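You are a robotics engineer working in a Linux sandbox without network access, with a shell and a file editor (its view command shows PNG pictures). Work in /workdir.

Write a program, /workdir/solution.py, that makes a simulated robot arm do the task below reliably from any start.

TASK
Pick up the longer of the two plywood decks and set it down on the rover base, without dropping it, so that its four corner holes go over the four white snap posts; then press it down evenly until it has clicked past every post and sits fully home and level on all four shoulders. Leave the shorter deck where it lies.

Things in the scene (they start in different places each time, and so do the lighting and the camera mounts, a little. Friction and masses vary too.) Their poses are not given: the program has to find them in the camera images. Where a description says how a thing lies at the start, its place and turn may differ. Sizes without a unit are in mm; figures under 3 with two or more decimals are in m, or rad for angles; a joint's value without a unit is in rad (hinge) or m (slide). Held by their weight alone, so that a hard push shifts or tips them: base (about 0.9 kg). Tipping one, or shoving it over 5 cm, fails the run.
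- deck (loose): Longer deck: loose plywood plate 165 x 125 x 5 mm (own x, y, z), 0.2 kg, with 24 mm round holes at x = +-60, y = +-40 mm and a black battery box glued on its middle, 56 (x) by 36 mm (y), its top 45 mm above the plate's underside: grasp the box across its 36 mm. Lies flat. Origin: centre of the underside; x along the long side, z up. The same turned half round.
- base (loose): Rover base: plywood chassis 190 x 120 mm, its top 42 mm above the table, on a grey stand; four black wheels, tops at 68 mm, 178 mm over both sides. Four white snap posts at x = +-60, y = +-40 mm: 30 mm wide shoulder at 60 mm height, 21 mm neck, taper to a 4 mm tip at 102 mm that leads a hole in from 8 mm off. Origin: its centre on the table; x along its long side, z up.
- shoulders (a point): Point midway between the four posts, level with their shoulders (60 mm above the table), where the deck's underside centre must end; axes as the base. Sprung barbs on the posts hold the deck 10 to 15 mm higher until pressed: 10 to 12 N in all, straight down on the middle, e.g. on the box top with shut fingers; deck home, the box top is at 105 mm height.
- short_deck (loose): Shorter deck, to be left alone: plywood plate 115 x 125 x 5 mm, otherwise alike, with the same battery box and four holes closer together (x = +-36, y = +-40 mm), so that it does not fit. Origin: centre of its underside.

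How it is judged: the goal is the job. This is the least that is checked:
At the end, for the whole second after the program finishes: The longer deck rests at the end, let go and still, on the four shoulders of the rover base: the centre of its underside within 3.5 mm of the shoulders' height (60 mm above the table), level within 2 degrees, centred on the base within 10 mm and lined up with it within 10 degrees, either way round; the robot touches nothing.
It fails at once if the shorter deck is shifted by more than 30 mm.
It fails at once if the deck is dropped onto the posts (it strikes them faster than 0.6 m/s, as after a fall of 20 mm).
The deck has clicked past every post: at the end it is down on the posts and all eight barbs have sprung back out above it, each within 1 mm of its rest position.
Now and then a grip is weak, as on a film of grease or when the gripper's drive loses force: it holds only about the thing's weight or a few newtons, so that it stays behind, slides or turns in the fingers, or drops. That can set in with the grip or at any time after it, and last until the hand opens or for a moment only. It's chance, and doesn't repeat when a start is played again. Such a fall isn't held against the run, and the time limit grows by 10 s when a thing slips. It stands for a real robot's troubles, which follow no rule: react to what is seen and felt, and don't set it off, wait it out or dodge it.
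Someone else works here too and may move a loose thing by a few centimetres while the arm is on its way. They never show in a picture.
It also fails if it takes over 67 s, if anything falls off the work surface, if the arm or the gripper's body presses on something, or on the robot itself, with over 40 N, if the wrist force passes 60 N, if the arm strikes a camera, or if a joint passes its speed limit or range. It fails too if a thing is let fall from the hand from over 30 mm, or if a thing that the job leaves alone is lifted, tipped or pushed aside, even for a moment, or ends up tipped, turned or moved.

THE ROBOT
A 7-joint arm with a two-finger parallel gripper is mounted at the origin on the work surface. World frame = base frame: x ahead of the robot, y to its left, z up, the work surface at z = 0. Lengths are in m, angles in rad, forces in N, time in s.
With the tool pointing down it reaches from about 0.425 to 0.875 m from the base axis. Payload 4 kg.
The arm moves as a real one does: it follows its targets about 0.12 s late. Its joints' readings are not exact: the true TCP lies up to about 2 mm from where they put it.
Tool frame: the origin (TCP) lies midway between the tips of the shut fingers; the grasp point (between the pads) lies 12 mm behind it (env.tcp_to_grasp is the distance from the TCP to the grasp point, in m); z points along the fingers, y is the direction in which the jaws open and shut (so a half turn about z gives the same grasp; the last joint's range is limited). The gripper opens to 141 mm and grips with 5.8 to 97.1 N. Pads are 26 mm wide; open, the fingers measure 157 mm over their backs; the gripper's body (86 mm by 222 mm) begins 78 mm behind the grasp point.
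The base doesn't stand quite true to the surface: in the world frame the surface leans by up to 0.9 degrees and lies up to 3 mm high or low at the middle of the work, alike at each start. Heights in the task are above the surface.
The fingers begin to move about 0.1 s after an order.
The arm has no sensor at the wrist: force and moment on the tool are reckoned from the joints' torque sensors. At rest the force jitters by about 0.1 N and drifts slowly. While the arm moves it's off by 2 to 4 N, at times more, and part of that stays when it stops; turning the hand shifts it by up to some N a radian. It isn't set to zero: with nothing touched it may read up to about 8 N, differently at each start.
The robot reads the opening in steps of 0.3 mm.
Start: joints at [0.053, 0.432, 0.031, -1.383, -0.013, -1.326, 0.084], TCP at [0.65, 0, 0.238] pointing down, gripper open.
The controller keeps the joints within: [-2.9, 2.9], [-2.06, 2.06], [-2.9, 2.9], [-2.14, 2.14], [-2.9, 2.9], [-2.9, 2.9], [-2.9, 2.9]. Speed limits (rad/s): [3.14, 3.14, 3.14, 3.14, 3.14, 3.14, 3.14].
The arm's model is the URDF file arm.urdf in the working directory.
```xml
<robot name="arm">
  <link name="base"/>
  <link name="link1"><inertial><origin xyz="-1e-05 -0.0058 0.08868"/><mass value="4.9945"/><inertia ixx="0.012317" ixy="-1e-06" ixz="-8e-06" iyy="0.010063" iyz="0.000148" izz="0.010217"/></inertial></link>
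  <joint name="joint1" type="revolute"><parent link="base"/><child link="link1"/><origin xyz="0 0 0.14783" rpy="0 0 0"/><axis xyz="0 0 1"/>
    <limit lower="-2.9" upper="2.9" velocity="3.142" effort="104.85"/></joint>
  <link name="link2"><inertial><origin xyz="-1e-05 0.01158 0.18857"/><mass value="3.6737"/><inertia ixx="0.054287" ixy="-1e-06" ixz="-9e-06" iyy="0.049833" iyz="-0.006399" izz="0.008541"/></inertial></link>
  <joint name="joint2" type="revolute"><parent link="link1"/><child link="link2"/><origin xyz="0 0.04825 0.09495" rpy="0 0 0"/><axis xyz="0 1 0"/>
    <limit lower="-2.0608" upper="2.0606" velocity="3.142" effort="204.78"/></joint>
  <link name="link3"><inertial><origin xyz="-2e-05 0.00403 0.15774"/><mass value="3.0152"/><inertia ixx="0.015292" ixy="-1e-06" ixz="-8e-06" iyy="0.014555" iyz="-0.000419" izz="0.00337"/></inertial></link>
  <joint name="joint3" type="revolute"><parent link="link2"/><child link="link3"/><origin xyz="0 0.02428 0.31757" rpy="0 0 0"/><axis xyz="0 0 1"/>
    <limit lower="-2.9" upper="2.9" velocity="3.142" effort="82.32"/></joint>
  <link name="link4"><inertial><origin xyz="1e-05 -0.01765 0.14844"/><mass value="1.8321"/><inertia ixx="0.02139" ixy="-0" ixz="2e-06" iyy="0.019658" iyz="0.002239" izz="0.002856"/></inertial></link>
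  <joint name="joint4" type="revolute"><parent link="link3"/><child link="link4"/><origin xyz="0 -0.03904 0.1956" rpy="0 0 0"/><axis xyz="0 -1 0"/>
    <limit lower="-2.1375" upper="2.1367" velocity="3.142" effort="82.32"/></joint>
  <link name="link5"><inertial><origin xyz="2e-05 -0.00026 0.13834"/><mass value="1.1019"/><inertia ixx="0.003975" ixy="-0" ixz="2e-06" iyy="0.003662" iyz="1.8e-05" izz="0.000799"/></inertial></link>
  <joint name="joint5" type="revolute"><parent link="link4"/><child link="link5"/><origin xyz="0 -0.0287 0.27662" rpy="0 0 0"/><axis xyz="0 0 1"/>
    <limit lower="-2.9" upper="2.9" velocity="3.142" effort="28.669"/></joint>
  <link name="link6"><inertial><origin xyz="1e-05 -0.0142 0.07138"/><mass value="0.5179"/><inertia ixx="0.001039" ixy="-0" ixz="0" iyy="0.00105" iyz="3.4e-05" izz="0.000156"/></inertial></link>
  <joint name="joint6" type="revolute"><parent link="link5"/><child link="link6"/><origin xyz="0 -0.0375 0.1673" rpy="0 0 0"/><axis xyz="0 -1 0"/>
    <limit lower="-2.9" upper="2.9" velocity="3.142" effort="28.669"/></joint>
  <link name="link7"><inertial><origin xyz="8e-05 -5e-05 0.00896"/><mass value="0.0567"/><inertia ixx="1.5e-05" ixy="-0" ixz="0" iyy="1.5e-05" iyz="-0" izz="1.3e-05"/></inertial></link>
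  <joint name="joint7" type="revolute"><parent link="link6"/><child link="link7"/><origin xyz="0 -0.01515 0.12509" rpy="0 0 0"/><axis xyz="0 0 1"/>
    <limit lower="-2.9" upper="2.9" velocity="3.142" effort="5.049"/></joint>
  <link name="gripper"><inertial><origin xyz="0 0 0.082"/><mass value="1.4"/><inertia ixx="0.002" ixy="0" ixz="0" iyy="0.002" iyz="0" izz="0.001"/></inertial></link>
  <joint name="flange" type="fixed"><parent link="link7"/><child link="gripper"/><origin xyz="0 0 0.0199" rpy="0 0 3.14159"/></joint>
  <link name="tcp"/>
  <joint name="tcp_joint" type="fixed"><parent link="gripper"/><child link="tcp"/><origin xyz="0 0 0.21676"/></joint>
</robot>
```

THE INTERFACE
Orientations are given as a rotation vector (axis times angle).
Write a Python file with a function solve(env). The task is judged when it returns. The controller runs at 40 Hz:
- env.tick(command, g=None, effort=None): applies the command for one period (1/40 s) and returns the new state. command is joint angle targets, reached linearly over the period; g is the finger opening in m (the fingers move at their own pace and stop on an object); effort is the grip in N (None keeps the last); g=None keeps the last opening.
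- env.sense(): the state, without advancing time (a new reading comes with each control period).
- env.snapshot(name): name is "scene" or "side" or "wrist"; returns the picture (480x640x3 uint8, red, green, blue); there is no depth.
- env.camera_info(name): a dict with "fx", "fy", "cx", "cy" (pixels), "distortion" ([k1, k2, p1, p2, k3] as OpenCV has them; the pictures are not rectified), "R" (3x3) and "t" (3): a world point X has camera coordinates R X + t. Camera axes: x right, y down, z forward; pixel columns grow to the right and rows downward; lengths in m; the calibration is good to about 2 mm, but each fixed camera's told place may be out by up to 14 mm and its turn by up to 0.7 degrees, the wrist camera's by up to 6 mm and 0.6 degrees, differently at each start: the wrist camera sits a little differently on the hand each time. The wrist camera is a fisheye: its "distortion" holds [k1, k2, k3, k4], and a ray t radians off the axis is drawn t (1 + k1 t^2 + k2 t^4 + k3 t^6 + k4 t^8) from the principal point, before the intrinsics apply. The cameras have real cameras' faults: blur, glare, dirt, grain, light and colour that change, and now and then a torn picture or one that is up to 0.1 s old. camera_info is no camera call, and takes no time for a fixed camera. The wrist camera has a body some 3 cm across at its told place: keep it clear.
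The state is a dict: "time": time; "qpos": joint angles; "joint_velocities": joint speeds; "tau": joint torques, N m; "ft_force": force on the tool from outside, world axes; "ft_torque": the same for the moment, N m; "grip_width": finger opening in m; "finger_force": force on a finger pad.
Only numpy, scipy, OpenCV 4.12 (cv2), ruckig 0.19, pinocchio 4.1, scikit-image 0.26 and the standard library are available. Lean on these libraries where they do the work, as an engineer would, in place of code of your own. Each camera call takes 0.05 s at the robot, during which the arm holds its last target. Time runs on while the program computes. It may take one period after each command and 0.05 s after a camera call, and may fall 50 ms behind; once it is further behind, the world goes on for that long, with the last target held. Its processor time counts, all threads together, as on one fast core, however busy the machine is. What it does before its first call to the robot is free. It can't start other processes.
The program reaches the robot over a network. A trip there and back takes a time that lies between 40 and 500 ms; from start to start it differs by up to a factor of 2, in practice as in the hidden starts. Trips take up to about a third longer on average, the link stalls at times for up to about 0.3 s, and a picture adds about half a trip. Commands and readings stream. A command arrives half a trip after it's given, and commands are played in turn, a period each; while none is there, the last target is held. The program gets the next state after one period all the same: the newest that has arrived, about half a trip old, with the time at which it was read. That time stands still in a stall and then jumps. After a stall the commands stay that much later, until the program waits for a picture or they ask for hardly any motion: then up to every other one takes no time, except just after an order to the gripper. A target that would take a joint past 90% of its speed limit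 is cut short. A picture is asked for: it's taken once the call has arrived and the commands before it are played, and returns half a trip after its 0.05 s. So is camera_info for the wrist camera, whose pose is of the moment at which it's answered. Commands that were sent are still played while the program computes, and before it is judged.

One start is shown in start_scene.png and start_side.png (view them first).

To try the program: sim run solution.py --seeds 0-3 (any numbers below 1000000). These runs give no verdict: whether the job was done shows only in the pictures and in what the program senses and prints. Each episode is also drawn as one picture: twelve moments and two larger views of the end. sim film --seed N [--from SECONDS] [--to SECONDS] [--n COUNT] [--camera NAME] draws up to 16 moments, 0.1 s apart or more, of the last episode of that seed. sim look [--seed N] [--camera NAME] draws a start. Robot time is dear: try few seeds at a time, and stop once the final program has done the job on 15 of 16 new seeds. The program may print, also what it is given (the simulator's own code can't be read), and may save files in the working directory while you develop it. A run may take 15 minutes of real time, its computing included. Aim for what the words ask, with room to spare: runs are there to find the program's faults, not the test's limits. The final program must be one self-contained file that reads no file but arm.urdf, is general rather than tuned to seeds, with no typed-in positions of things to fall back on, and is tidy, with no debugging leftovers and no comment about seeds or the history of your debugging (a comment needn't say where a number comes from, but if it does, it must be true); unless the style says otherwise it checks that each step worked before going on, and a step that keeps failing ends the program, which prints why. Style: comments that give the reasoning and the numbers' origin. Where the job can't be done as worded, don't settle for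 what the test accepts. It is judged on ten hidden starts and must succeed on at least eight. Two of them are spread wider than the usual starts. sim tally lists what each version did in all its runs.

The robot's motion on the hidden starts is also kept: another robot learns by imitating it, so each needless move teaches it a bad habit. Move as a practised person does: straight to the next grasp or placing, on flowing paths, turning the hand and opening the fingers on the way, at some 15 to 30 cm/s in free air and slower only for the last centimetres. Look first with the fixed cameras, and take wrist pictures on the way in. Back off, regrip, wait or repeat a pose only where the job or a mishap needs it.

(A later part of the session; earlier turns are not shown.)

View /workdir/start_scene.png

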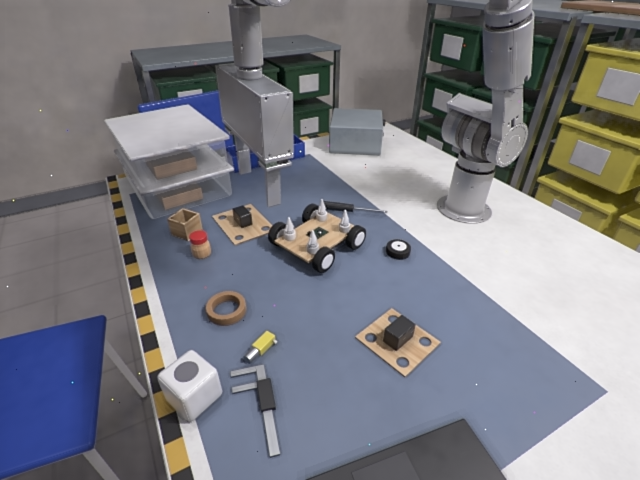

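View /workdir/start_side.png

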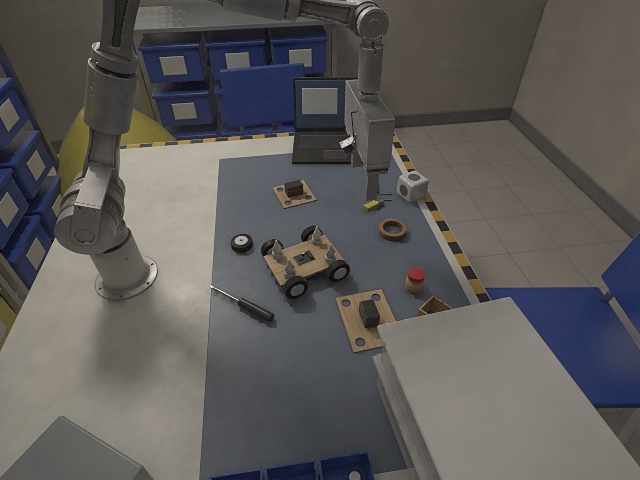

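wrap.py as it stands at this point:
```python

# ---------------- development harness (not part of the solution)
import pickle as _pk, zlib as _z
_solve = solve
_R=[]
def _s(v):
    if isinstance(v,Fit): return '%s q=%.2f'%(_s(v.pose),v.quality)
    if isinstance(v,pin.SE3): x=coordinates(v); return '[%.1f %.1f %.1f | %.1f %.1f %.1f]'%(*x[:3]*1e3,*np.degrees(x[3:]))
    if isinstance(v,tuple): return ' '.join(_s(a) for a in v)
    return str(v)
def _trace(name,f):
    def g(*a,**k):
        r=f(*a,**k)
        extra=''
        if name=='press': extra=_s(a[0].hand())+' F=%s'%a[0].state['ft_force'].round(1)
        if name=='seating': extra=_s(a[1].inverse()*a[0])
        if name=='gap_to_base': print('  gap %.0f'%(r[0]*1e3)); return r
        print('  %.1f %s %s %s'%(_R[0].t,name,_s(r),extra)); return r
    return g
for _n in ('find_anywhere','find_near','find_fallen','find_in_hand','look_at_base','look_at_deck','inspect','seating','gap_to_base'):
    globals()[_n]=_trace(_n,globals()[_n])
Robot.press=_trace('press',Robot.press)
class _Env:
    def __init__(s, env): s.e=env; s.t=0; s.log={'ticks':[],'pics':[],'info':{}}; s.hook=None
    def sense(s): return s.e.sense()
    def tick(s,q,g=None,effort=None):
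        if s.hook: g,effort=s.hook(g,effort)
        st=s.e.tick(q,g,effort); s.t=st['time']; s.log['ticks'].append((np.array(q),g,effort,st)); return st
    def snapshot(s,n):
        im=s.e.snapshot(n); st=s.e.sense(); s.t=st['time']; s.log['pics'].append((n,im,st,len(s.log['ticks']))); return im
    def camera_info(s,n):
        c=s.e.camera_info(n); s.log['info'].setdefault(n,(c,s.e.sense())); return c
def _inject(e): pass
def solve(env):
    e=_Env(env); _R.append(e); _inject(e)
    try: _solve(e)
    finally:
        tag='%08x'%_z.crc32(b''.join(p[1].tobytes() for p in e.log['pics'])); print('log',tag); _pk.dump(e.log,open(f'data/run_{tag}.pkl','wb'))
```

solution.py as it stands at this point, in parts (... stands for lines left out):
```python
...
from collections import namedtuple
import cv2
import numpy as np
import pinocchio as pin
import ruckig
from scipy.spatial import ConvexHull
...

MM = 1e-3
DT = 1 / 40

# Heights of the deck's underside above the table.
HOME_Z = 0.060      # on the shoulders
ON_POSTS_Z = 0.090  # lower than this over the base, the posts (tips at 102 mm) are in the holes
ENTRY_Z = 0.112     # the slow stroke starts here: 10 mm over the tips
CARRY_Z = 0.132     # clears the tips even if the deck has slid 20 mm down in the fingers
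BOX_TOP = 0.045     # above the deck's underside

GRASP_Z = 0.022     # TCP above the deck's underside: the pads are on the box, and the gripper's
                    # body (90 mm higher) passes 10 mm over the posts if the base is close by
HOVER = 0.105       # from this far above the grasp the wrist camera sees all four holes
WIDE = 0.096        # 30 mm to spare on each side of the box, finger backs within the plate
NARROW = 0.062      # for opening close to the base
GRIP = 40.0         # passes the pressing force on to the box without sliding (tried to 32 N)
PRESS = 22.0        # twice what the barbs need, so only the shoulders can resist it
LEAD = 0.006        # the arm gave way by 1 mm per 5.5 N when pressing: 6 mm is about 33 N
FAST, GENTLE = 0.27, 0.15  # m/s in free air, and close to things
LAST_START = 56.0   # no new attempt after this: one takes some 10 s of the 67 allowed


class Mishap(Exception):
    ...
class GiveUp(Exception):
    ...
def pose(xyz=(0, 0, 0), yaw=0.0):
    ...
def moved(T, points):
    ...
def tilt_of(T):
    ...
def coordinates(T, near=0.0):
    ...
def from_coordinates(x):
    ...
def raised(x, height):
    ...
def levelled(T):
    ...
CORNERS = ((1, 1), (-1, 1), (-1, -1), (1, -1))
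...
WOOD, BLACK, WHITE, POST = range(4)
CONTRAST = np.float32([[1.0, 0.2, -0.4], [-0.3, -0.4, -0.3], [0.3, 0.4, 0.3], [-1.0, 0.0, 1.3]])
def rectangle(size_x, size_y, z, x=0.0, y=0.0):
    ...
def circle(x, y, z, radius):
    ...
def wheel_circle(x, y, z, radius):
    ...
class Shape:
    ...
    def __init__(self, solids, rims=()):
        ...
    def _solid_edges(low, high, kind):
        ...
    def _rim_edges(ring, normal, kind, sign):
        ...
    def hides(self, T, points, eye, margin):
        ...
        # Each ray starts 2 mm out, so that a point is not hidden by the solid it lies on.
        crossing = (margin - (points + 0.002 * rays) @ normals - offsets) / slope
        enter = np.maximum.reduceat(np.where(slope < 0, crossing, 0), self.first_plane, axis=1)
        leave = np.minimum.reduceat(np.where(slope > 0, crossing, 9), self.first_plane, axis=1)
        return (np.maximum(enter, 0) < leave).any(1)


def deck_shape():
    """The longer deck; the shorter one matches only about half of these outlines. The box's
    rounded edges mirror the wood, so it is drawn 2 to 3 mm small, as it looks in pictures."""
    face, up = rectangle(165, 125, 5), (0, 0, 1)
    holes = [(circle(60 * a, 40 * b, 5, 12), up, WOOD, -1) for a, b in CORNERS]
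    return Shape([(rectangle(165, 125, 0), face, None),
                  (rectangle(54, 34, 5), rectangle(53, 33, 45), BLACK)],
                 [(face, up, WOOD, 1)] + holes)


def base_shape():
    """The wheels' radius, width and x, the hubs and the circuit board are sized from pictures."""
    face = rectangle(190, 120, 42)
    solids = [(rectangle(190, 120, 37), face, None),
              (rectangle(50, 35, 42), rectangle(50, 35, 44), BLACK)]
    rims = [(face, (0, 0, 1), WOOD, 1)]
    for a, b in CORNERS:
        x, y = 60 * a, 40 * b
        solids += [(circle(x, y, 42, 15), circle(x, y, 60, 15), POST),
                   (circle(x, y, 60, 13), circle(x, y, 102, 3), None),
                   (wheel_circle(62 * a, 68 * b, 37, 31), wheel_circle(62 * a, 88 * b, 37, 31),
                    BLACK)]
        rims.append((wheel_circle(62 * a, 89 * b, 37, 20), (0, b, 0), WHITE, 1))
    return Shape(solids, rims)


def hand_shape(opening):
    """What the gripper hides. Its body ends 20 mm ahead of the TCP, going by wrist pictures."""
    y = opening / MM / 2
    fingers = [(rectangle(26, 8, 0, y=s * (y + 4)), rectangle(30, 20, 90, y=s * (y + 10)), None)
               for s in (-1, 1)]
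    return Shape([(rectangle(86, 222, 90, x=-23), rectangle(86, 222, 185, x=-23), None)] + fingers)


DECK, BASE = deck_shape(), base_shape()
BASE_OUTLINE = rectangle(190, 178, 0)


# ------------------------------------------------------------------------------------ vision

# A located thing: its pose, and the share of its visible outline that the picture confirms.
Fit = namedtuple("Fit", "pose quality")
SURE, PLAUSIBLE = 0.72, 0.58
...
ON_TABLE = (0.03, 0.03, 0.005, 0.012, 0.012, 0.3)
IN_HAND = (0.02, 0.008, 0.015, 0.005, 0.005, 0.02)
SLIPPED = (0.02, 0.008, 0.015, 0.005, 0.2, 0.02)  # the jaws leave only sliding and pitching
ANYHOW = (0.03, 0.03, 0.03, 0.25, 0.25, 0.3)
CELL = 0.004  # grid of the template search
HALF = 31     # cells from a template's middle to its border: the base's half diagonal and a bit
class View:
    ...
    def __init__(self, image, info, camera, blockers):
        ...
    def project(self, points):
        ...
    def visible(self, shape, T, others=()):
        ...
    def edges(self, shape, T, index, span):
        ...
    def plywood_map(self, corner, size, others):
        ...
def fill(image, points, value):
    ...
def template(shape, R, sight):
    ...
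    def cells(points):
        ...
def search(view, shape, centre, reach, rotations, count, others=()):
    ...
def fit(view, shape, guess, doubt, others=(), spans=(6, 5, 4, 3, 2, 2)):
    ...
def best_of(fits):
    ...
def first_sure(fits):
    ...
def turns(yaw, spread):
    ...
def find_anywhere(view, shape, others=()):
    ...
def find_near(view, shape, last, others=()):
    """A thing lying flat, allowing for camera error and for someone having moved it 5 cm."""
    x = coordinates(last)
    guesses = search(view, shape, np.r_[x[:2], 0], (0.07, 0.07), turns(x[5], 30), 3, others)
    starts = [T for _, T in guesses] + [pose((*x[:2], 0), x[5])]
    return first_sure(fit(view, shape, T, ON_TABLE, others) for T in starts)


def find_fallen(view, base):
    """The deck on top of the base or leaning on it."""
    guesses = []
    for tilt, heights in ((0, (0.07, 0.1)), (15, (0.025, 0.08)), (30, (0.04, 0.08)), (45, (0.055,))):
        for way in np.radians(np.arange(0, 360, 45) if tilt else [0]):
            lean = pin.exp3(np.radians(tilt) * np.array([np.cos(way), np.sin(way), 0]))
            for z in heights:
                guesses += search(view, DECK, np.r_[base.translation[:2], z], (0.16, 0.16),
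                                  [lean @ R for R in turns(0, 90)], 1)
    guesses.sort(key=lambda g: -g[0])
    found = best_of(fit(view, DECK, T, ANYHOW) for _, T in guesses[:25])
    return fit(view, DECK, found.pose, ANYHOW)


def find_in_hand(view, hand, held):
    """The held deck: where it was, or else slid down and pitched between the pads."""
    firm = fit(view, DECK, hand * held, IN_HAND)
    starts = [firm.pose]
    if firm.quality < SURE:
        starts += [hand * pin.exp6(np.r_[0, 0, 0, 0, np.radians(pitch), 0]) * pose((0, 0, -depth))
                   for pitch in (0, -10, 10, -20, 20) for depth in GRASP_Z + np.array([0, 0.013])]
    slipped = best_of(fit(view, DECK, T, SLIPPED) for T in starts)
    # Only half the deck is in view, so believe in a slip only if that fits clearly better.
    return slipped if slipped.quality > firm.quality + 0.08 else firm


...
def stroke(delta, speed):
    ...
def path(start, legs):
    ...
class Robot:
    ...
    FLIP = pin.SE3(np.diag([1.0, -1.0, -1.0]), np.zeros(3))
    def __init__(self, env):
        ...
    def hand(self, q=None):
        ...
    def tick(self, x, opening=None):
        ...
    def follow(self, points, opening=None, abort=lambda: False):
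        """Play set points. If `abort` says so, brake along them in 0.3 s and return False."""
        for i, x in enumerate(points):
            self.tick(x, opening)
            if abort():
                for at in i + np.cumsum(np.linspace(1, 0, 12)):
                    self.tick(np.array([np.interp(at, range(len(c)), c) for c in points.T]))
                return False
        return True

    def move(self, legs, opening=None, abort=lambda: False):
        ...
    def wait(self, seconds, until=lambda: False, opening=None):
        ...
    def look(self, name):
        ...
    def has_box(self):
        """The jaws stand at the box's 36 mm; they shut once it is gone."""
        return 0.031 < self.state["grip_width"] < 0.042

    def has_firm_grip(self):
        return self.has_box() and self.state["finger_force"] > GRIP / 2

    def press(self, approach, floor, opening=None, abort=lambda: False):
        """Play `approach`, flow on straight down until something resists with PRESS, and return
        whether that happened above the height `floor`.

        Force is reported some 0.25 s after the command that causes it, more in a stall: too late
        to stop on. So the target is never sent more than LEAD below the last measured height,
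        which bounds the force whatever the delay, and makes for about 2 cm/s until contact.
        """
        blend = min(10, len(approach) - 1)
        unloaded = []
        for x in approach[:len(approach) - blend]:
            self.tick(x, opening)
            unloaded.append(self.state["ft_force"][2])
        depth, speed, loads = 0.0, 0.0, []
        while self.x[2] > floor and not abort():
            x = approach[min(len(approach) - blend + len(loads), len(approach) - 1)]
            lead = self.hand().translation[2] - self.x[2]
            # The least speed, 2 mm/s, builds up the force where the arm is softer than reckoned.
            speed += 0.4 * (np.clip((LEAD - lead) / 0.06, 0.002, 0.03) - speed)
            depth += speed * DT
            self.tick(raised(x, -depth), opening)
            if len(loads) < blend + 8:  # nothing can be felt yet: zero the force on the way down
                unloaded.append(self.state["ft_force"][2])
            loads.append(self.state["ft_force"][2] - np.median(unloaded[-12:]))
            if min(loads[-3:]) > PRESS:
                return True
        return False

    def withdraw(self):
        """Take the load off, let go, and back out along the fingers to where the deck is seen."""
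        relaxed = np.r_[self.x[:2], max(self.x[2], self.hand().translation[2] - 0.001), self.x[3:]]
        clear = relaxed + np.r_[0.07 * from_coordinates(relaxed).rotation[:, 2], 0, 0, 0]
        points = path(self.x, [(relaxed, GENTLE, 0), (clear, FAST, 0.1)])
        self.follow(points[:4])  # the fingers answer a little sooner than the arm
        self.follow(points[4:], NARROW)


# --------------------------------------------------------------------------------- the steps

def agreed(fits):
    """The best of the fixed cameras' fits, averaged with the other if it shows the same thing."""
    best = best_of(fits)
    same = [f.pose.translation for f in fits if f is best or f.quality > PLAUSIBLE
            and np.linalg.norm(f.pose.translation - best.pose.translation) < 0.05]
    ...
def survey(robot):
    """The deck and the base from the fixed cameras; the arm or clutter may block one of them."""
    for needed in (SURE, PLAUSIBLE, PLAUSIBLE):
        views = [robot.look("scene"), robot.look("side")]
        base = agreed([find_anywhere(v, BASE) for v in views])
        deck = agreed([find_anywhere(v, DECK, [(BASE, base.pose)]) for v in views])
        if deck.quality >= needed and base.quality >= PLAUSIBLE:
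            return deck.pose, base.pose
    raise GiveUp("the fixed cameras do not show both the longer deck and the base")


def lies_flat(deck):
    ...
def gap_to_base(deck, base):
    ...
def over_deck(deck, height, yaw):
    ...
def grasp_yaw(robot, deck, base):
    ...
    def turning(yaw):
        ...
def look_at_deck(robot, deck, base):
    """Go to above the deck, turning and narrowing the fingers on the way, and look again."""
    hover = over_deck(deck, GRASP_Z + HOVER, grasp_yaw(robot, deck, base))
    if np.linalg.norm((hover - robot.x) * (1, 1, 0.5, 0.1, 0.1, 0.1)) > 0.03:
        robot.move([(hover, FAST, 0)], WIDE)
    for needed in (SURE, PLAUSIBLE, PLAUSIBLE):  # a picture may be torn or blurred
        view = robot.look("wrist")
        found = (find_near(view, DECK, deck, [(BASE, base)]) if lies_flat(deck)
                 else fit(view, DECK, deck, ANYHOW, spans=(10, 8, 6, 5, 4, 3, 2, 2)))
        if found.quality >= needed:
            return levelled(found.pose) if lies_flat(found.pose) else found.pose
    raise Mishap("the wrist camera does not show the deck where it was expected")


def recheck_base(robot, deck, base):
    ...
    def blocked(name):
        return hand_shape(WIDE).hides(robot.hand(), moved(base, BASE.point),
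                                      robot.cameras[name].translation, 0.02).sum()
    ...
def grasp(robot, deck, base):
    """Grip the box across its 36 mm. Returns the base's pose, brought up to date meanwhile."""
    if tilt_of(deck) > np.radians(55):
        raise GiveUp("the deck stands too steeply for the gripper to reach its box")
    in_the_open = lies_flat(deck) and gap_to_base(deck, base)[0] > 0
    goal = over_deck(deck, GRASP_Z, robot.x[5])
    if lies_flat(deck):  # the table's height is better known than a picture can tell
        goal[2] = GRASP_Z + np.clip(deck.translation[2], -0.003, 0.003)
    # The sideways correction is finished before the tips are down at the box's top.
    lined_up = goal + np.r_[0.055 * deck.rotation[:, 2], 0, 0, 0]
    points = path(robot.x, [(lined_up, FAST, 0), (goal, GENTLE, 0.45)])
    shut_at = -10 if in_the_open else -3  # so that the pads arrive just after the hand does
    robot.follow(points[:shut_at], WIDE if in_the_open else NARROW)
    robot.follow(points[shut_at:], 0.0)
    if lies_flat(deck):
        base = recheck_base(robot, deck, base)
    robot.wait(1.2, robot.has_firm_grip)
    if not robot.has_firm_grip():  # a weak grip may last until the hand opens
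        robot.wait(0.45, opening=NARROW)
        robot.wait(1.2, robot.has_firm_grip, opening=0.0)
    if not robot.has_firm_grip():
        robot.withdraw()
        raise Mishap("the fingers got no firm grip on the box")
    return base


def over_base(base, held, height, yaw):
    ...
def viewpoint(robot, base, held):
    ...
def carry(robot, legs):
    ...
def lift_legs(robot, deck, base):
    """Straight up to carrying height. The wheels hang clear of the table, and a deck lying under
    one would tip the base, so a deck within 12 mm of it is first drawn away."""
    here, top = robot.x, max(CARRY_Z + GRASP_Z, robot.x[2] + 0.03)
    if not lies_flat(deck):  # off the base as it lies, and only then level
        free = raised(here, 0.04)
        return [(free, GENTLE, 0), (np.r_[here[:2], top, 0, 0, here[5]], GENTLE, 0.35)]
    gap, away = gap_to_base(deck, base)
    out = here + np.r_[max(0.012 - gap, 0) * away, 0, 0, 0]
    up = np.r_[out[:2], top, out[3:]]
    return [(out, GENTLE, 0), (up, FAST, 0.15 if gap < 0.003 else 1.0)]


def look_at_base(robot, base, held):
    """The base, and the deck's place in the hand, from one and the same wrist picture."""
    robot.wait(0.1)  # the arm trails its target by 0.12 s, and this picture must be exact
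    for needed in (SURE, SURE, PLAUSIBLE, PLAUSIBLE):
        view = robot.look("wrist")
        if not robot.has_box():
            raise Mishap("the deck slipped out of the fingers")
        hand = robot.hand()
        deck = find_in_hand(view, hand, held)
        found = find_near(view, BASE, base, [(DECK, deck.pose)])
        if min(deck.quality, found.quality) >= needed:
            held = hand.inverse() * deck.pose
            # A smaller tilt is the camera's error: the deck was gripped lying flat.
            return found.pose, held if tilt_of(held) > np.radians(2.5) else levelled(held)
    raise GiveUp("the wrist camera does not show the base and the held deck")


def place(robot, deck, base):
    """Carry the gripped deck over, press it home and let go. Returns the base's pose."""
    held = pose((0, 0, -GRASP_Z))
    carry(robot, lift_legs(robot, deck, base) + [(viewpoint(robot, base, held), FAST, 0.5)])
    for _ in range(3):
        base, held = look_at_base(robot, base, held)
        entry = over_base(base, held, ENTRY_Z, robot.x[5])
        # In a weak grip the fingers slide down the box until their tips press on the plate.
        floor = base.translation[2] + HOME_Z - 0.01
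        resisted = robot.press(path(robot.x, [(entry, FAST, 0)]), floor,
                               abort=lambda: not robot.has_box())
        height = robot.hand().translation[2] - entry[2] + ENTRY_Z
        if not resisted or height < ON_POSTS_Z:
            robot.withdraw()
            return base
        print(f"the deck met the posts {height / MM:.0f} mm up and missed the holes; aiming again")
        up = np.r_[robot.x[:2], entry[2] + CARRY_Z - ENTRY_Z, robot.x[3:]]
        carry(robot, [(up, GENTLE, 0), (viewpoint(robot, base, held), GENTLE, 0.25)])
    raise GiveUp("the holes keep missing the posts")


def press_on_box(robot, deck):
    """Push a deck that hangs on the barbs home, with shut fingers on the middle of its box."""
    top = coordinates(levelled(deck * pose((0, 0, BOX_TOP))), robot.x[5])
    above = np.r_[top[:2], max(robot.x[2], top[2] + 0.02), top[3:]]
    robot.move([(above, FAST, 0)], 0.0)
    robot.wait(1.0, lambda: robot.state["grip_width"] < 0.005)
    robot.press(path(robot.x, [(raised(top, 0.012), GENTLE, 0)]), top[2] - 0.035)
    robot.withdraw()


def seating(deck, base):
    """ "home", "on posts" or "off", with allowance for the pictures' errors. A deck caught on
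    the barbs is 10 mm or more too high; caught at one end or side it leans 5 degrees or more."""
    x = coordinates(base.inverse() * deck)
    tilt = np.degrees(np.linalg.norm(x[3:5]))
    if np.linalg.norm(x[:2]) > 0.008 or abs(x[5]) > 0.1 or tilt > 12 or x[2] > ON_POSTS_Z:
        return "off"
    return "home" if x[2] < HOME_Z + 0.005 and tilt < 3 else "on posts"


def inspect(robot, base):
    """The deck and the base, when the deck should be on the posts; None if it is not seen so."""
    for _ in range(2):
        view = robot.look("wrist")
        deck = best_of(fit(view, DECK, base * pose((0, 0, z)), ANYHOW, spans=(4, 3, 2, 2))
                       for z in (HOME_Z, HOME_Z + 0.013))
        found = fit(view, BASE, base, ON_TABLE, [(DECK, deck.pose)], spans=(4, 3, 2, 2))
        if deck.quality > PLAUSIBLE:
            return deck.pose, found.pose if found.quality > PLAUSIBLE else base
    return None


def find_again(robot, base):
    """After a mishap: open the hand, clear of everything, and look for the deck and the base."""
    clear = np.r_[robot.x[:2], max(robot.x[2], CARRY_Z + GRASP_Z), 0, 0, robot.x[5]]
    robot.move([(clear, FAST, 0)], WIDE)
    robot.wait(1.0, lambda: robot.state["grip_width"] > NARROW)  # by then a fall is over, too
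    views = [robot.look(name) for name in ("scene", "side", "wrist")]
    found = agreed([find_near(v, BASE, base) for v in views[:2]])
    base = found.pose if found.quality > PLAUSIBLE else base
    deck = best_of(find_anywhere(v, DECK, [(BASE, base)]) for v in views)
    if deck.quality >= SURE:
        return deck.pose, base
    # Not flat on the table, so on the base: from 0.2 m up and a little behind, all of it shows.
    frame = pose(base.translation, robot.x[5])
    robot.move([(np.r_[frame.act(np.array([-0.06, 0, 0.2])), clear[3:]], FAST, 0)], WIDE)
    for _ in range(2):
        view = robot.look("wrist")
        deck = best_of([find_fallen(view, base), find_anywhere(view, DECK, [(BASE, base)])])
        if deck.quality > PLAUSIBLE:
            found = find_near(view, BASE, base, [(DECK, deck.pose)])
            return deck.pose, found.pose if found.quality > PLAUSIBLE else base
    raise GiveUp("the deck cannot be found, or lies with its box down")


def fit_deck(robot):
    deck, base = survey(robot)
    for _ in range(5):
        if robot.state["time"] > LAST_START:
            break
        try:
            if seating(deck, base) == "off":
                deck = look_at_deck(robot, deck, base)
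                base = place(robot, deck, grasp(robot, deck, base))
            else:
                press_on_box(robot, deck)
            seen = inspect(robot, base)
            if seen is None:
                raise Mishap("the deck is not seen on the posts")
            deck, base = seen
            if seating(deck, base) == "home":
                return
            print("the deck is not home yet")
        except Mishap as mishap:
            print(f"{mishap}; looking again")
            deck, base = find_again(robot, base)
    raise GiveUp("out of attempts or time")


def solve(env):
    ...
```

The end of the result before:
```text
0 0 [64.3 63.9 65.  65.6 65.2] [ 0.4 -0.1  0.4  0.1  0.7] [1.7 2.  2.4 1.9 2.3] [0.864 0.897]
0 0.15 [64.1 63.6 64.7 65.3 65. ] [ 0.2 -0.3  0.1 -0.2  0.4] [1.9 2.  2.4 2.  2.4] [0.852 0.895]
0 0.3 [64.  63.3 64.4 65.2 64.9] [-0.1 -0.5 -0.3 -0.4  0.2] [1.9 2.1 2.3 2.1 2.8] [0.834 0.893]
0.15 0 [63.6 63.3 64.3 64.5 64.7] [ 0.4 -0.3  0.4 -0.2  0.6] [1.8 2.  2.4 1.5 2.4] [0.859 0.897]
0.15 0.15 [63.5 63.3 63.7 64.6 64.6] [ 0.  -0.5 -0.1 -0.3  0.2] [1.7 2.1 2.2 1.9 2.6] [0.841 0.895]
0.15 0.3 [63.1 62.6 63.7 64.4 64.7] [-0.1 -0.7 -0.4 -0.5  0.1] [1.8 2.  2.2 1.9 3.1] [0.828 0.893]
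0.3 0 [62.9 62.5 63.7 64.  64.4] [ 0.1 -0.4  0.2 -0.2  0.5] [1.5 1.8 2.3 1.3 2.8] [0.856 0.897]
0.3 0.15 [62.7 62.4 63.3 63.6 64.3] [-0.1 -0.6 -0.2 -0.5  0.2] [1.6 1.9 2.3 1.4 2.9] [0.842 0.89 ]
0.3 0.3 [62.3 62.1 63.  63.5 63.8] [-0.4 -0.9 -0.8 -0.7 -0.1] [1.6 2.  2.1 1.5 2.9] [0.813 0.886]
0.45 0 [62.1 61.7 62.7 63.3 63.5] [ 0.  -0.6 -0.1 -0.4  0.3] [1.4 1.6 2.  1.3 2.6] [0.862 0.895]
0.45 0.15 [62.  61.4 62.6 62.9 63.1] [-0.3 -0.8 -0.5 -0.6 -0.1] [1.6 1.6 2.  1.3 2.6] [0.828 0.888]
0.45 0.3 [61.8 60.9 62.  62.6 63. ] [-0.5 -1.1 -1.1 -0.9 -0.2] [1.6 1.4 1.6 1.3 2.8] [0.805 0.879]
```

```bash
cd /workdir; python - <<'E'
s=open('solution.py').read()
def rep(a,b):
    global s
    assert s.count(a)==1,(s.count(a),a); s=s.replace(a,b)
def between(a,b,new):
    global s
    i=s.index(a); j=s.index(b,i); s=s[:i]+new+s[j:]
rep("ENTRY_Z = 0.112     # the slow stroke starts here: 10 mm over the tips","ENTRY_Z = 0.109     # the slow stroke starts here, 7 mm over the tips")
rep("PRESS = 22.0        # twice what the barbs need, so only the shoulders can resist it","PRESS = 20.0        # well over the 12 N that the barbs need, so only the shoulders resist it")
rep("(tried to 32 N)","(seen to hold 40 N)")
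between("def deck_shape():","def base_shape",'''def deck_shape(length, hole_x):
    """The box's rounded edges mirror the wood, so it is drawn 2 to 3 mm small, as it looks."""
    face, up = rectangle(length, 125, 5), (0, 0, 1)
    holes = [(circle(hole_x * a, 40 * b, 5, 12), up, WOOD, -1) for a, b in CORNERS]
    return Shape([(rectangle(length, 125, 0), face, None),
                  (rectangle(54, 34, 5), rectangle(53, 33, 45), BLACK)],
                 [(face, up, WOOD, 1)] + holes)


''')
rep("DECK, BASE = deck_shape(), base_shape()","DECK, SHORT_DECK, BASE = deck_shape(165, 60), deck_shape(115, 36), base_shape()")
rep('''def find_fallen(''','''def unless_short(view, found, base):
    """Discard a fit of the longer deck if the shorter one explains that spot better."""
    others = [(BASE, base)]
    guesses = search(view, SHORT_DECK, found.pose.translation * (1, 1, 0), (0.04, 0.04),
                     turns(coordinates(found.pose)[5] + np.pi / 4, 45)[::9], 1, others)
    rival = fit(view, SHORT_DECK, guesses[0][1], ON_TABLE, others)
    return found if found.quality > rival.quality else Fit(found.pose, 0.0)


def find_deck(view, base):
    return unless_short(view, find_anywhere(view, DECK, [(BASE, base)]), base)


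def find_fallen(''')
rep('''    guesses = search(view, SHORT_DECK, found.pose.translation * (1, 1, 0), (0.04, 0.04),
                     turns(coordinates(found.pose)[5] + np.pi / 4, 45)[::9], 1, others)
    rival = fit(view, SHORT_DECK, guesses[0][1], ON_TABLE, others)
''','''    x = coordinates(found.pose)
    rival = best_of(fit(view, SHORT_DECK, T, ON_TABLE, others)
                    for yaw in (x[5], x[5] + np.pi / 2)
                    for _, T in search(view, SHORT_DECK, np.r_[x[:2], 0], (0.04, 0.04),
                                       turns(yaw, 0), 1, others))
''')
rep("    if firm.quality < SURE:","    if firm.quality < PLAUSIBLE:")
rep("agreed([find_anywhere(v, DECK, [(BASE, base.pose)]) for v in views])","agreed([find_deck(v, base.pose) for v in views])")
rep("best_of(find_anywhere(v, DECK, [(BASE, base)]) for v in views)","best_of(find_deck(v, base) for v in views)")
rep("find_anywhere(view, DECK, [(BASE, base)])])","find_deck(view, base)])")
between("    def withdraw(self):","# --------------------------------------------------------------------------------- the steps",'''    def withdraw(self, opening=None):
        """Take the load off, and back out along the fingers to where the deck can be seen."""
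        relaxed = np.r_[self.x[:2], max(self.x[2], self.hand().translation[2]), self.x[3:]]
        self.follow(np.linspace(self.x, relaxed, 5)[1:])  # at once: the hand itself stays put
        clear = relaxed + np.r_[0.07 * from_coordinates(relaxed).rotation[:, 2], 0, 0, 0]
        self.wait(2 * DT, opening=opening)
        self.move([(clear, FAST, 0)])


''')
rep('''        robot.withdraw()
        raise Mishap("the fingers''','''        robot.withdraw(NARROW)
        raise Mishap("the fingers''')
rep("so a deck within 12 mm of it is first drawn away","so a deck within 25 mm of it is drawn away: first, if it may be under")
rep('''one would tip the base, so a deck within 25 mm of it is drawn away: first, if it may be under."""''','''one would tip the base. So a deck close by is drawn away to 25 mm (the hand strays some 6 mm
    as it starts to rise), and if it may be under a wheel, before it is lifted at all."""''')
rep("max(0.012 - gap, 0)","max(0.025 - gap, 0)")
rep("0.15 if gap < 0.003 else 1.0","0.1 if gap < 0.008 else 1.0")
between("    for needed in (SURE, SURE, PLAUSIBLE, PLAUSIBLE):","        view = robot.look","    for needed in (SURE, SURE, PLAUSIBLE, PLAUSIBLE):\n")
rep("        if min(deck.quality, found.quality) >= needed:","        # A fifth of the deck's outline may be lost against the plywood of the chassis.\n        if found.quality >= needed and deck.quality >= 0.8 * needed:")
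between("def place(robot","def press_on_box",'''def place(robot, deck, base):
    """Carry the gripped deck over, press it down and let go. Returns the base's pose, and
    whether the deck was felt to stop on the shoulders."""
    held = pose((0, 0, -GRASP_Z))
    carry(robot, lift_legs(robot, deck, base) + [(viewpoint(robot, base, held), FAST, 0.5)])
    for _ in range(3):
        base, held = look_at_base(robot, base, held)
        entry = over_base(base, held, ENTRY_Z, robot.x[5])
        # In a weak grip the fingers slide down the box until their tips press on the plate.
        floor = base.translation[2] + HOME_Z - 0.01
        resisted = robot.press(path(robot.x, [(entry, FAST, 0)]), floor, lambda: not robot.has_box())
        height = robot.hand().translation[2] - entry[2] + ENTRY_Z
        if not resisted and height > ON_POSTS_Z:
            raise Mishap("the deck slipped out of the fingers")
        if height < ON_POSTS_Z:
            robot.withdraw(NARROW)
            return base, resisted and height < HOME_Z + 0.005  # the barbs are 10 mm up or more
        print(f"the deck stopped {height / MM:.0f} mm up, on the posts' tips; aiming again")
        up = np.r_[robot.x[:2], entry[2] + CARRY_Z - ENTRY_Z, robot.x[3:]]
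        robot.relax()
        carry(robot, [(up, GENTLE, 0), (viewpoint(robot, base, held), GENTLE, 0.25)])
    raise GiveUp("the holes keep missing the posts")


''')
rep('''    def withdraw(self, opening=None):
        """Take the load off, and back out along the fingers to where the deck can be seen."""
        relaxed = np.r_[self.x[:2], max(self.x[2], self.hand().translation[2]), self.x[3:]]
        self.follow(np.linspace(self.x, relaxed, 5)[1:])  # at once: the hand itself stays put
        clear = relaxed + np.r_[0.07 * from_coordinates(relaxed).rotation[:, 2], 0, 0, 0]
        self.wait(2 * DT, opening=opening)
        self.move([(clear, FAST, 0)])
''','''    def relax(self):
        """Take the load off after pressing, by bringing the target back up to the hand."""
        lead = max(self.hand().translation[2] - self.x[2], 0)
        self.follow(np.linspace(self.x, raised(self.x, lead), 5)[1:])

    def withdraw(self, opening=None):
        """Back out along the fingers, to where the wrist camera can see the deck."""
        self.relax()
        self.wait(2 * DT, opening=opening)  # lets the pads part before the hand rises
        back = from_coordinates(self.x).rotation[:, 2]
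        self.move([(self.x + np.r_[0.07 * back, 0, 0, 0], FAST, 0)])
''')
rep("def press(self, approach, floor, opening=None, abort=lambda: False):","def press(self, approach, floor, abort=lambda: False):")
rep("            self.tick(x, opening)\n            unloaded","            self.tick(x)\n            unloaded")
rep("self.tick(raised(x, -depth), opening)","self.tick(raised(x, -depth))")
rep("min(loads[-3:]) > PRESS","min(loads[-2:]) > PRESS")
between("def press_on_box","def inspect",'''def press_on_box(robot, deck):
    """Push a deck that hangs on the barbs home, with shut fingers on the middle of its box.
    Returns whether it was felt to stop."""
    top = coordinates(levelled(deck * pose((0, 0, BOX_TOP))), robot.x[5])
    robot.tick(robot.x, 0.0)
    robot.move([(raised(top, 0.03), FAST, 0)])
    robot.wait(1.0, lambda: robot.state["grip_width"] < 0.02)
    resisted = robot.press(path(robot.x, [(raised(top, 0.01), GENTLE, 0)]), top[2] - 0.04)
    robot.withdraw()  # with the fingers shut: opening them on the box would drag the base along
    return resisted


def on_posts(deck, base, height=ON_POSTS_Z, tilt=12):
    """The deck is lined up over the posts, below `height` and within `tilt` degrees of level."""
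    x = coordinates(base.inverse() * deck)
    return (np.linalg.norm(x[:2]) < 0.008 and abs(x[5]) < 0.1 and x[2] < height
            and np.linalg.norm(x[3:5]) < np.radians(tilt))


def looks_home(deck, base):
    """Bright edges bleed, and in the last picture a deck that is home reads about 5 mm high and
    2 degrees aslant. On the barbs it is 10 mm or more higher, at one end or all round."""
    return on_posts(deck, base, HOME_Z + 0.009, 4)


''')
rep('''    """The deck and the base, when the deck should be on the posts; None if it is not seen so."""''','''    """The deck and the base from above, when the deck should be on the posts."""''')
rep('''        if deck.quality > PLAUSIBLE:
            return deck.pose, found.pose if found.quality > PLAUSIBLE else base
    return None
''','''        deck = fit(view, DECK, deck.pose, ANYHOW, [(BASE, found.pose)], spans=(3, 2, 2))
        if deck.quality > PLAUSIBLE:
            return deck.pose, found.pose if found.quality > PLAUSIBLE else base
    raise Mishap("the deck is not seen on the posts")
''')
between("            if seating(deck, base) == \"off\":","        except Mishap",'''            if on_posts(deck, base):
                felt_home = press_on_box(robot, deck)
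            else:
                deck = look_at_deck(robot, deck, base)
                base, felt_home = place(robot, deck, grasp(robot, deck, base))
            deck, base = inspect(robot, base)
            if felt_home and looks_home(deck, base):
                return
            print("the deck is not home yet")
''')
open('solution.py','w').write(s)
w=open('wrap.py').read()
w=w.replace("'seating','gap","'looks_home','unless_short','gap").replace("name=='seating'","name=='looks_home'")
open('wrap.py','w').write(w)
E
cat > mk.sh <<'E'
#!/bin/bash
# mk.sh DIST : harness that lets go of the deck once, DIST m (horizontally) from the base
cat solution.py wrap.py > drop.py
cat >> drop.py <<EOF
_B={}
_g0=grasp
def grasp(robot,deck,base):
    b=_g0(robot,deck,base); _B.setdefault('b',b); _B['r']=robot; return b
def _inject(e):
    n=[0]
    def hook(g,eff):
        if 'b' in _B and n[0]<13:
            x=_B['r'].x
            if n[0] or (x[2]>$2 and np.linalg.norm(x[:2]-_B['b'].translation[:2])<$1):
                n[0]+=1
                if n[0]==1: print('INJECT drop',e.t)
                return (0.040 if n[0]<11 else 0.0),40.0
        return g,eff
    e.hook=hook
EOF
E
chmod +x mk.sh; ./mk.sh 0.16 0.1; sim run drop.py --seeds 7,10; ./mk.sh 0.11 0.1; sim run drop.py --seeds 5,13
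```

```text
seed 7: ran (20.29 s, 0.55 s of it while the program computed)
  peaks (forces smoothed over 0.04 s; joint_speed as a share of its limit): {'wrist_N': 31.85, 'joint_speed': 0.18}
  printed:
      0.4 find_anywhere [558.4 129.4 -1.7 | 0.4 0.9 -11.4] q=0.86 
      0.4 find_anywhere [560.1 130.1 0.7 | 0.3 0.5 -10.7] q=0.87 
      0.4 find_anywhere [442.1 -366.2 -2.5 | 0.1 0.6 -38.7] q=0.92 
      0.4 unless_short [442.1 -366.2 -2.5 | 0.1 0.6 -38.7] q=0.92 
      0.4 find_anywhere [448.0 -372.0 0.1 | 0.2 0.2 -38.8] q=0.96 
      0.4 unless_short [448.0 -372.0 0.1 | 0.2 0.2 -38.8] q=0.96 
      2.9 find_near [456.8 -376.0 -2.0 | -0.0 0.1 -39.8] q=0.93 
      2.9 look_at_deck [456.8 -376.0 -2.0 | 0.0 0.0 -39.8] 
      gap 332
      4.2 find_near [558.4 129.4 -1.7 | 0.4 0.8 -11.3] q=0.85 
      4.2 find_near [442.6 -365.5 -2.5 | 0.2 0.8 -39.1] q=0.94 
      gap 325
    INJECT drop 6.6417
    the deck slipped out of the fingers; looking again
      8.7 find_near [558.5 129.7 -1.7 | 0.3 0.8 -11.4] q=0.82 
      8.7 find_near [560.4 131.0 0.2 | 0.3 0.4 -10.9] q=0.87 
      8.7 find_anywhere [471.5 -16.4 -0.1 | 0.1 0.3 -12.0] q=0.94 
      8.7 unless_short [471.5 -16.4 -0.1 | 0.1 0.3 -12.0] q=0.94 
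      8.7 find_anywhere [474.2 -18.2 0.9 | 0.4 0.1 -12.2] q=0.96 
      8.7 unless_short [474.2 -18.2 0.9 | 0.4 0.1 -12.2] q=0.96 
      8.7 find_anywhere [481.1 -20.2 0.5 | 0.3 0.1 -12.9] q=0.94 
      8.7 unless_short [481.1 -20.2 0.5 | 0.3 0.1 -12.9] q=0.94 
      10.0 find_near [483.8 -16.2 -0.1 | 0.1 0.0 -12.6] q=0.96 
      10.0 look_at_deck [483.8 -16.2 -0.1 | 0.0 0.0 -12.6] 
      gap 5
      11.3 find_near [558.5 129.7 -1.8 | 0.4 0.8 -11.5] q=0.85 
      11.3 find_near [471.7 -16.2 0.0 | 0.1 0.1 -11.8] q=0.92 
      gap 8
      14.0 find_in_hand [516.5 81.2 128.8 | -0.0 0.0 -11.2] q=0.78 
      14.0 find_near [569.9 126.5 -0.4 | 0.0 0.4 -12.1] q=0.88 
      14.0 look_at_base [569.9 126.5 -0.4 | 0.0 0.4 -12.1] [1.9 2.6 -23.4 | 0.0 0.0 0.3] 
      17.7 press True [566.5 123.7 84.2 | -0.1 0.2 -12.3] F=[-2.9 -4.7 19.9]
      19.0 inspect [568.2 126.7 62.9 | 0.3 1.0 -11.3] [567.3 127.0 0.1 | 0.0 0.6 -12.1] 
      19.0 looks_home True [0.3 -0.2 62.8 | 0.2 0.5 0.8]
    the deck is home on all four shoulders
    log 9b4a9e4a
seed 10: ran (19.63 s, 0.66 s of it while the program computed)
  peaks (forces smoothed over 0.04 s; joint_speed as a share of its limit): {'wrist_N': 29.13, 'joint_speed': 0.17}
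  printed:
      0.4 find_anywhere [631.4 60.5 -3.8 | 0.3 0.2 -14.3] q=0.85 
      0.4 find_anywhere [628.0 69.0 4.0 | 0.6 0.4 -14.0] q=0.85 
      0.4 find_anywhere [405.4 -334.8 -1.5 | 0.1 -0.1 -38.6] q=0.94 
      0.4 unless_short [405.4 -334.8 -1.5 | 0.1 -0.1 -38.6] q=0.94 
      0.4 find_anywhere [400.3 -337.0 3.4 | 0.4 0.4 -38.9] q=0.94 
      0.4 unless_short [400.3 -337.0 3.4 | 0.4 0.4 -38.9] q=0.94 
      3.0 find_near [405.4 -349.2 -7.0 | 0.4 -0.1 -40.1] q=0.88 
      3.0 look_at_deck [405.4 -349.2 -7.0 | 0.0 0.0 -40.1] 
      gap 277
      4.3 find_near [631.5 60.6 -3.7 | 0.4 0.2 -14.3] q=0.84 
      4.3 find_near [404.7 -335.2 -2.5 | 0.4 0.3 -38.7] q=0.90 
      gap 265
    INJECT drop 6.55
    the deck slipped out of the fingers; looking again
      8.6 find_near [631.4 61.2 -3.8 | 0.3 0.4 -14.8] q=0.83 
      8.6 find_near [628.1 70.4 3.2 | 0.4 0.3 -14.7] q=0.86 
      8.6 find_anywhere [523.9 -78.3 -3.2 | 0.2 0.3 -19.4] q=0.94 
      8.6 unless_short [523.9 -78.3 -3.2 | 0.2 0.3 -19.4] q=0.94 
      8.6 find_anywhere [520.6 -71.1 2.8 | 0.6 0.4 -19.6] q=0.96 
      8.6 unless_short [520.6 -71.1 2.8 | 0.6 0.4 -19.6] q=0.96 
      8.6 find_anywhere [523.6 -80.2 -5.0 | 0.3 0.1 -20.0] q=0.89 
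      8.6 unless_short [523.6 -80.2 -5.0 | 0.3 0.1 -20.0] q=0.89 
      9.9 find_near [526.5 -78.1 -4.4 | 0.2 0.0 -19.9] q=0.84 
      9.9 look_at_deck [526.5 -78.1 -4.4 | 0.0 0.0 -19.9] 
      gap 11
      11.2 find_near [631.4 61.3 -3.7 | 0.3 0.3 -14.9] q=0.83 
      11.2 find_near [524.2 -77.7 -2.7 | 0.2 0.1 -19.3] q=0.93 
      gap 8
      13.8 find_in_hand [576.4 19.6 124.8 | 0.0 0.0 -14.6] q=0.66 
      13.8 find_near [632.4 58.9 -5.1 | 0.0 0.2 -15.8] q=0.90 
      13.8 look_at_base [632.4 58.9 -5.1 | 0.0 0.2 -15.8] [0.3 5.6 -23.8 | 0.0 0.0 0.3] 
      17.1 press True [631.2 53.1 79.0 | 0.0 -0.1 -16.2] F=[-4.5  5.4 25.2]
      18.3 inspect [632.8 59.4 58.5 | 1.5 2.4 -15.8] [631.9 59.5 -7.0 | 0.1 0.2 -15.5] 
      18.3 looks_home True [0.6 0.2 65.5 | 0.8 2.5 -0.2]
    the deck is home on all four shoulders
    log c730084a
seed 7 drawn, picture: /workdir/pics/film_11_7.png
seed 10 drawn, picture: /workdir/pics/film_11_10.png
2 run
seed 5: ran (21.15 s, 0.49 s of it while the program computed)
  peaks (forces smoothed over 0.04 s; joint_speed as a share of its limit): {'wrist_N': 46.63, 'joint_speed': 0.58}
  printed:
      0.5 find_anywhere [504.3 73.2 3.8 | -0.1 0.8 -8.2] q=0.81 
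      0.5 find_anywhere [493.3 80.9 4.6 | 0.6 0.1 -8.4] q=0.84 
      0.5 find_anywhere [408.1 381.3 6.6 | -0.1 0.8 -75.2] q=0.96 
      0.5 unless_short [408.1 381.3 6.6 | -0.1 0.8 -75.2] q=0.96 
      0.5 find_anywhere [398.1 399.7 4.1 | 0.7 0.1 -75.4] q=0.94 
      0.5 unless_short [398.1 399.7 4.1 | 0.7 0.1 -75.4] q=0.94 
      3.2 find_near [405.1 383.0 -0.5 | 0.1 0.4 -77.5] q=0.91 
      3.2 look_at_deck [405.1 383.0 -0.5 | 0.0 0.0 -77.5] 
      gap 119
      4.7 find_near [504.5 73.3 4.0 | -0.1 0.7 -8.2] q=0.82 
      4.7 find_near [408.1 381.2 6.1 | -0.1 0.4 -75.0] q=0.92 
      gap 122
    INJECT drop 6.5833
    the deck slipped out of the fingers; looking again
      8.8 find_near [504.4 73.1 3.9 | -0.1 0.8 -8.0] q=0.82 
      8.8 find_near [493.4 80.8 4.3 | 0.5 0.2 -8.0] q=0.82 
      8.8 find_anywhere [475.6 258.2 4.7 | -0.1 0.7 -25.3] q=0.93 
      8.8 unless_short [475.6 258.2 4.7 | -0.1 0.7 -25.3] q=0.93 
      8.8 find_anywhere [466.1 272.5 4.0 | 0.5 0.4 -25.6] q=0.94 
      8.8 unless_short [466.1 272.5 4.0 | 0.5 0.4 -25.6] q=0.94 
      8.8 find_anywhere [480.2 263.8 1.2 | -0.0 0.2 -27.4] q=0.88 
      8.8 unless_short [480.2 263.8 1.2 | -0.0 0.2 -27.4] q=0.88 
      10.3 find_near [475.0 267.2 -2.7 | -0.1 0.3 -27.5] q=0.92 
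      10.3 look_at_deck [475.0 267.2 -2.7 | 0.0 0.0 -27.5] 
      gap 10
      11.8 find_near [493.5 80.9 4.3 | 0.6 0.2 -8.0] q=0.83 
      11.8 find_near [466.2 272.7 3.2 | 0.3 0.2 -26.1] q=0.92 
      gap 11
      14.0 find_in_hand [471.7 142.3 131.2 | 0.0 -0.0 -7.9] q=0.71 
      14.0 find_near [502.4 83.3 -5.9 | 0.4 0.2 -9.0] q=0.80 
      14.0 look_at_base [502.4 83.3 -5.9 | 0.4 0.2 -9.0] [5.3 -0.3 -21.1 | 0.0 0.0 -0.2] 
      18.5 press True [495.2 88.9 77.9 | 0.2 0.3 -8.8] F=[-6.  -4.5 22.7]
      19.8 inspect [500.6 88.3 61.3 | 0.4 1.8 -8.6] [500.2 87.4 -3.5 | 0.4 0.2 -8.8] 
      19.8 looks_home True [-0.1 1.3 64.8 | -0.3 1.6 0.2]
    the deck is home on all four shoulders
    log eb29ecfb
seed 13: ran (20.65 s, 0.61 s of it while the program computed)
  peaks (forces smoothed over 0.04 s; joint_speed as a share of its limit): {'wrist_N': 30.26, 'joint_speed': 0.47}; upsets: ['deck was moved 32 mm at 1.8 s']
  printed:
      0.6 find_anywhere [596.7 -38.1 -1.7 | -0.0 0.3 -6.9] q=0.82 
      0.6 find_anywhere [597.4 -39.3 -1.0 | 0.4 0.7 -6.6] q=0.85 
      0.6 find_anywhere [519.2 -277.3 0.5 | -0.1 0.1 7.4] q=0.94 
      0.6 unless_short [519.2 -277.3 0.5 | -0.1 0.1 7.4] q=0.94 
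      0.6 find_anywhere [519.3 -283.7 -1.1 | 0.4 0.6 6.8] q=0.96 
      0.6 unless_short [519.3 -283.7 -1.1 | 0.4 0.6 6.8] q=0.96 
      2.8 find_near [512.6 -312.5 -2.3 | 0.1 -0.0 6.2] q=0.90 
      2.8 look_at_deck [512.6 -312.5 -2.3 | 0.0 0.0 6.2] 
      gap 113
      4.2 find_near [596.8 -38.0 -1.6 | -0.0 0.3 -6.8] q=0.82 
      4.2 find_near [502.3 -302.2 1.1 | -0.2 -0.0 7.3] q=0.92 
      gap 105
    INJECT drop 5.9667
    the deck slipped out of the fingers; looking again
      8.4 find_near [597.0 -34.3 -1.7 | -0.0 0.3 -11.9] q=0.84 
      8.4 find_near [597.8 -35.4 -1.6 | 0.1 0.6 -11.8] q=0.83 
      8.4 find_anywhere [545.5 -223.3 -0.5 | -0.2 0.2 24.1] q=0.87 
      8.4 unless_short [545.5 -223.3 -0.5 | -0.2 0.2 24.1] q=0.87 
      8.4 find_anywhere [545.9 -227.3 -0.7 | 0.4 0.6 24.0] q=0.95 
      8.4 unless_short [545.9 -227.3 -0.7 | 0.4 0.6 24.0] q=0.95 
      8.4 find_anywhere [553.6 -229.7 -0.8 | 0.3 0.1 23.2] q=0.92 
      8.4 unless_short [553.6 -229.7 -0.8 | 0.3 0.1 23.2] q=0.92 
      9.9 find_near [559.8 -224.1 -2.0 | 0.3 -0.2 23.8] q=0.94 
      9.9 look_at_deck [559.8 -224.1 -2.0 | 0.0 0.0 23.8] 
      gap 5
      11.3 find_near [597.0 -34.2 -1.7 | 0.0 0.3 -11.9] q=0.84 
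      11.3 find_near [546.0 -220.8 0.8 | -0.1 0.1 24.0] q=0.90 
      gap 5
      14.1 find_in_hand [547.3 -88.6 128.3 | -0.0 0.1 -11.7] q=0.69 
      14.1 find_near [608.3 -39.9 -0.5 | 0.1 0.1 -13.0] q=0.87 
      14.1 look_at_base [608.3 -39.9 -0.5 | 0.1 0.1 -13.0] [-6.6 -1.8 -21.0 | 0.0 0.0 0.2] 
      18.0 press True [615.9 -39.6 80.9 | -0.0 -0.1 -13.2] F=[-5.2  9.1 22.5]
      19.2 inspect [608.3 -40.2 66.1 | -0.3 0.0 -12.9] [607.8 -39.6 1.0 | 0.0 0.1 -12.8] 
      19.2 looks_home True [0.5 -0.4 65.1 | -0.3 -0.2 -0.2]
    the deck is home on all four shoulders
    log 164476aa
seed 5 drawn, picture: /workdir/pics/film_13_5.png
seed 13 drawn, picture: /workdir/pics/film_13_13.png
2 run
```

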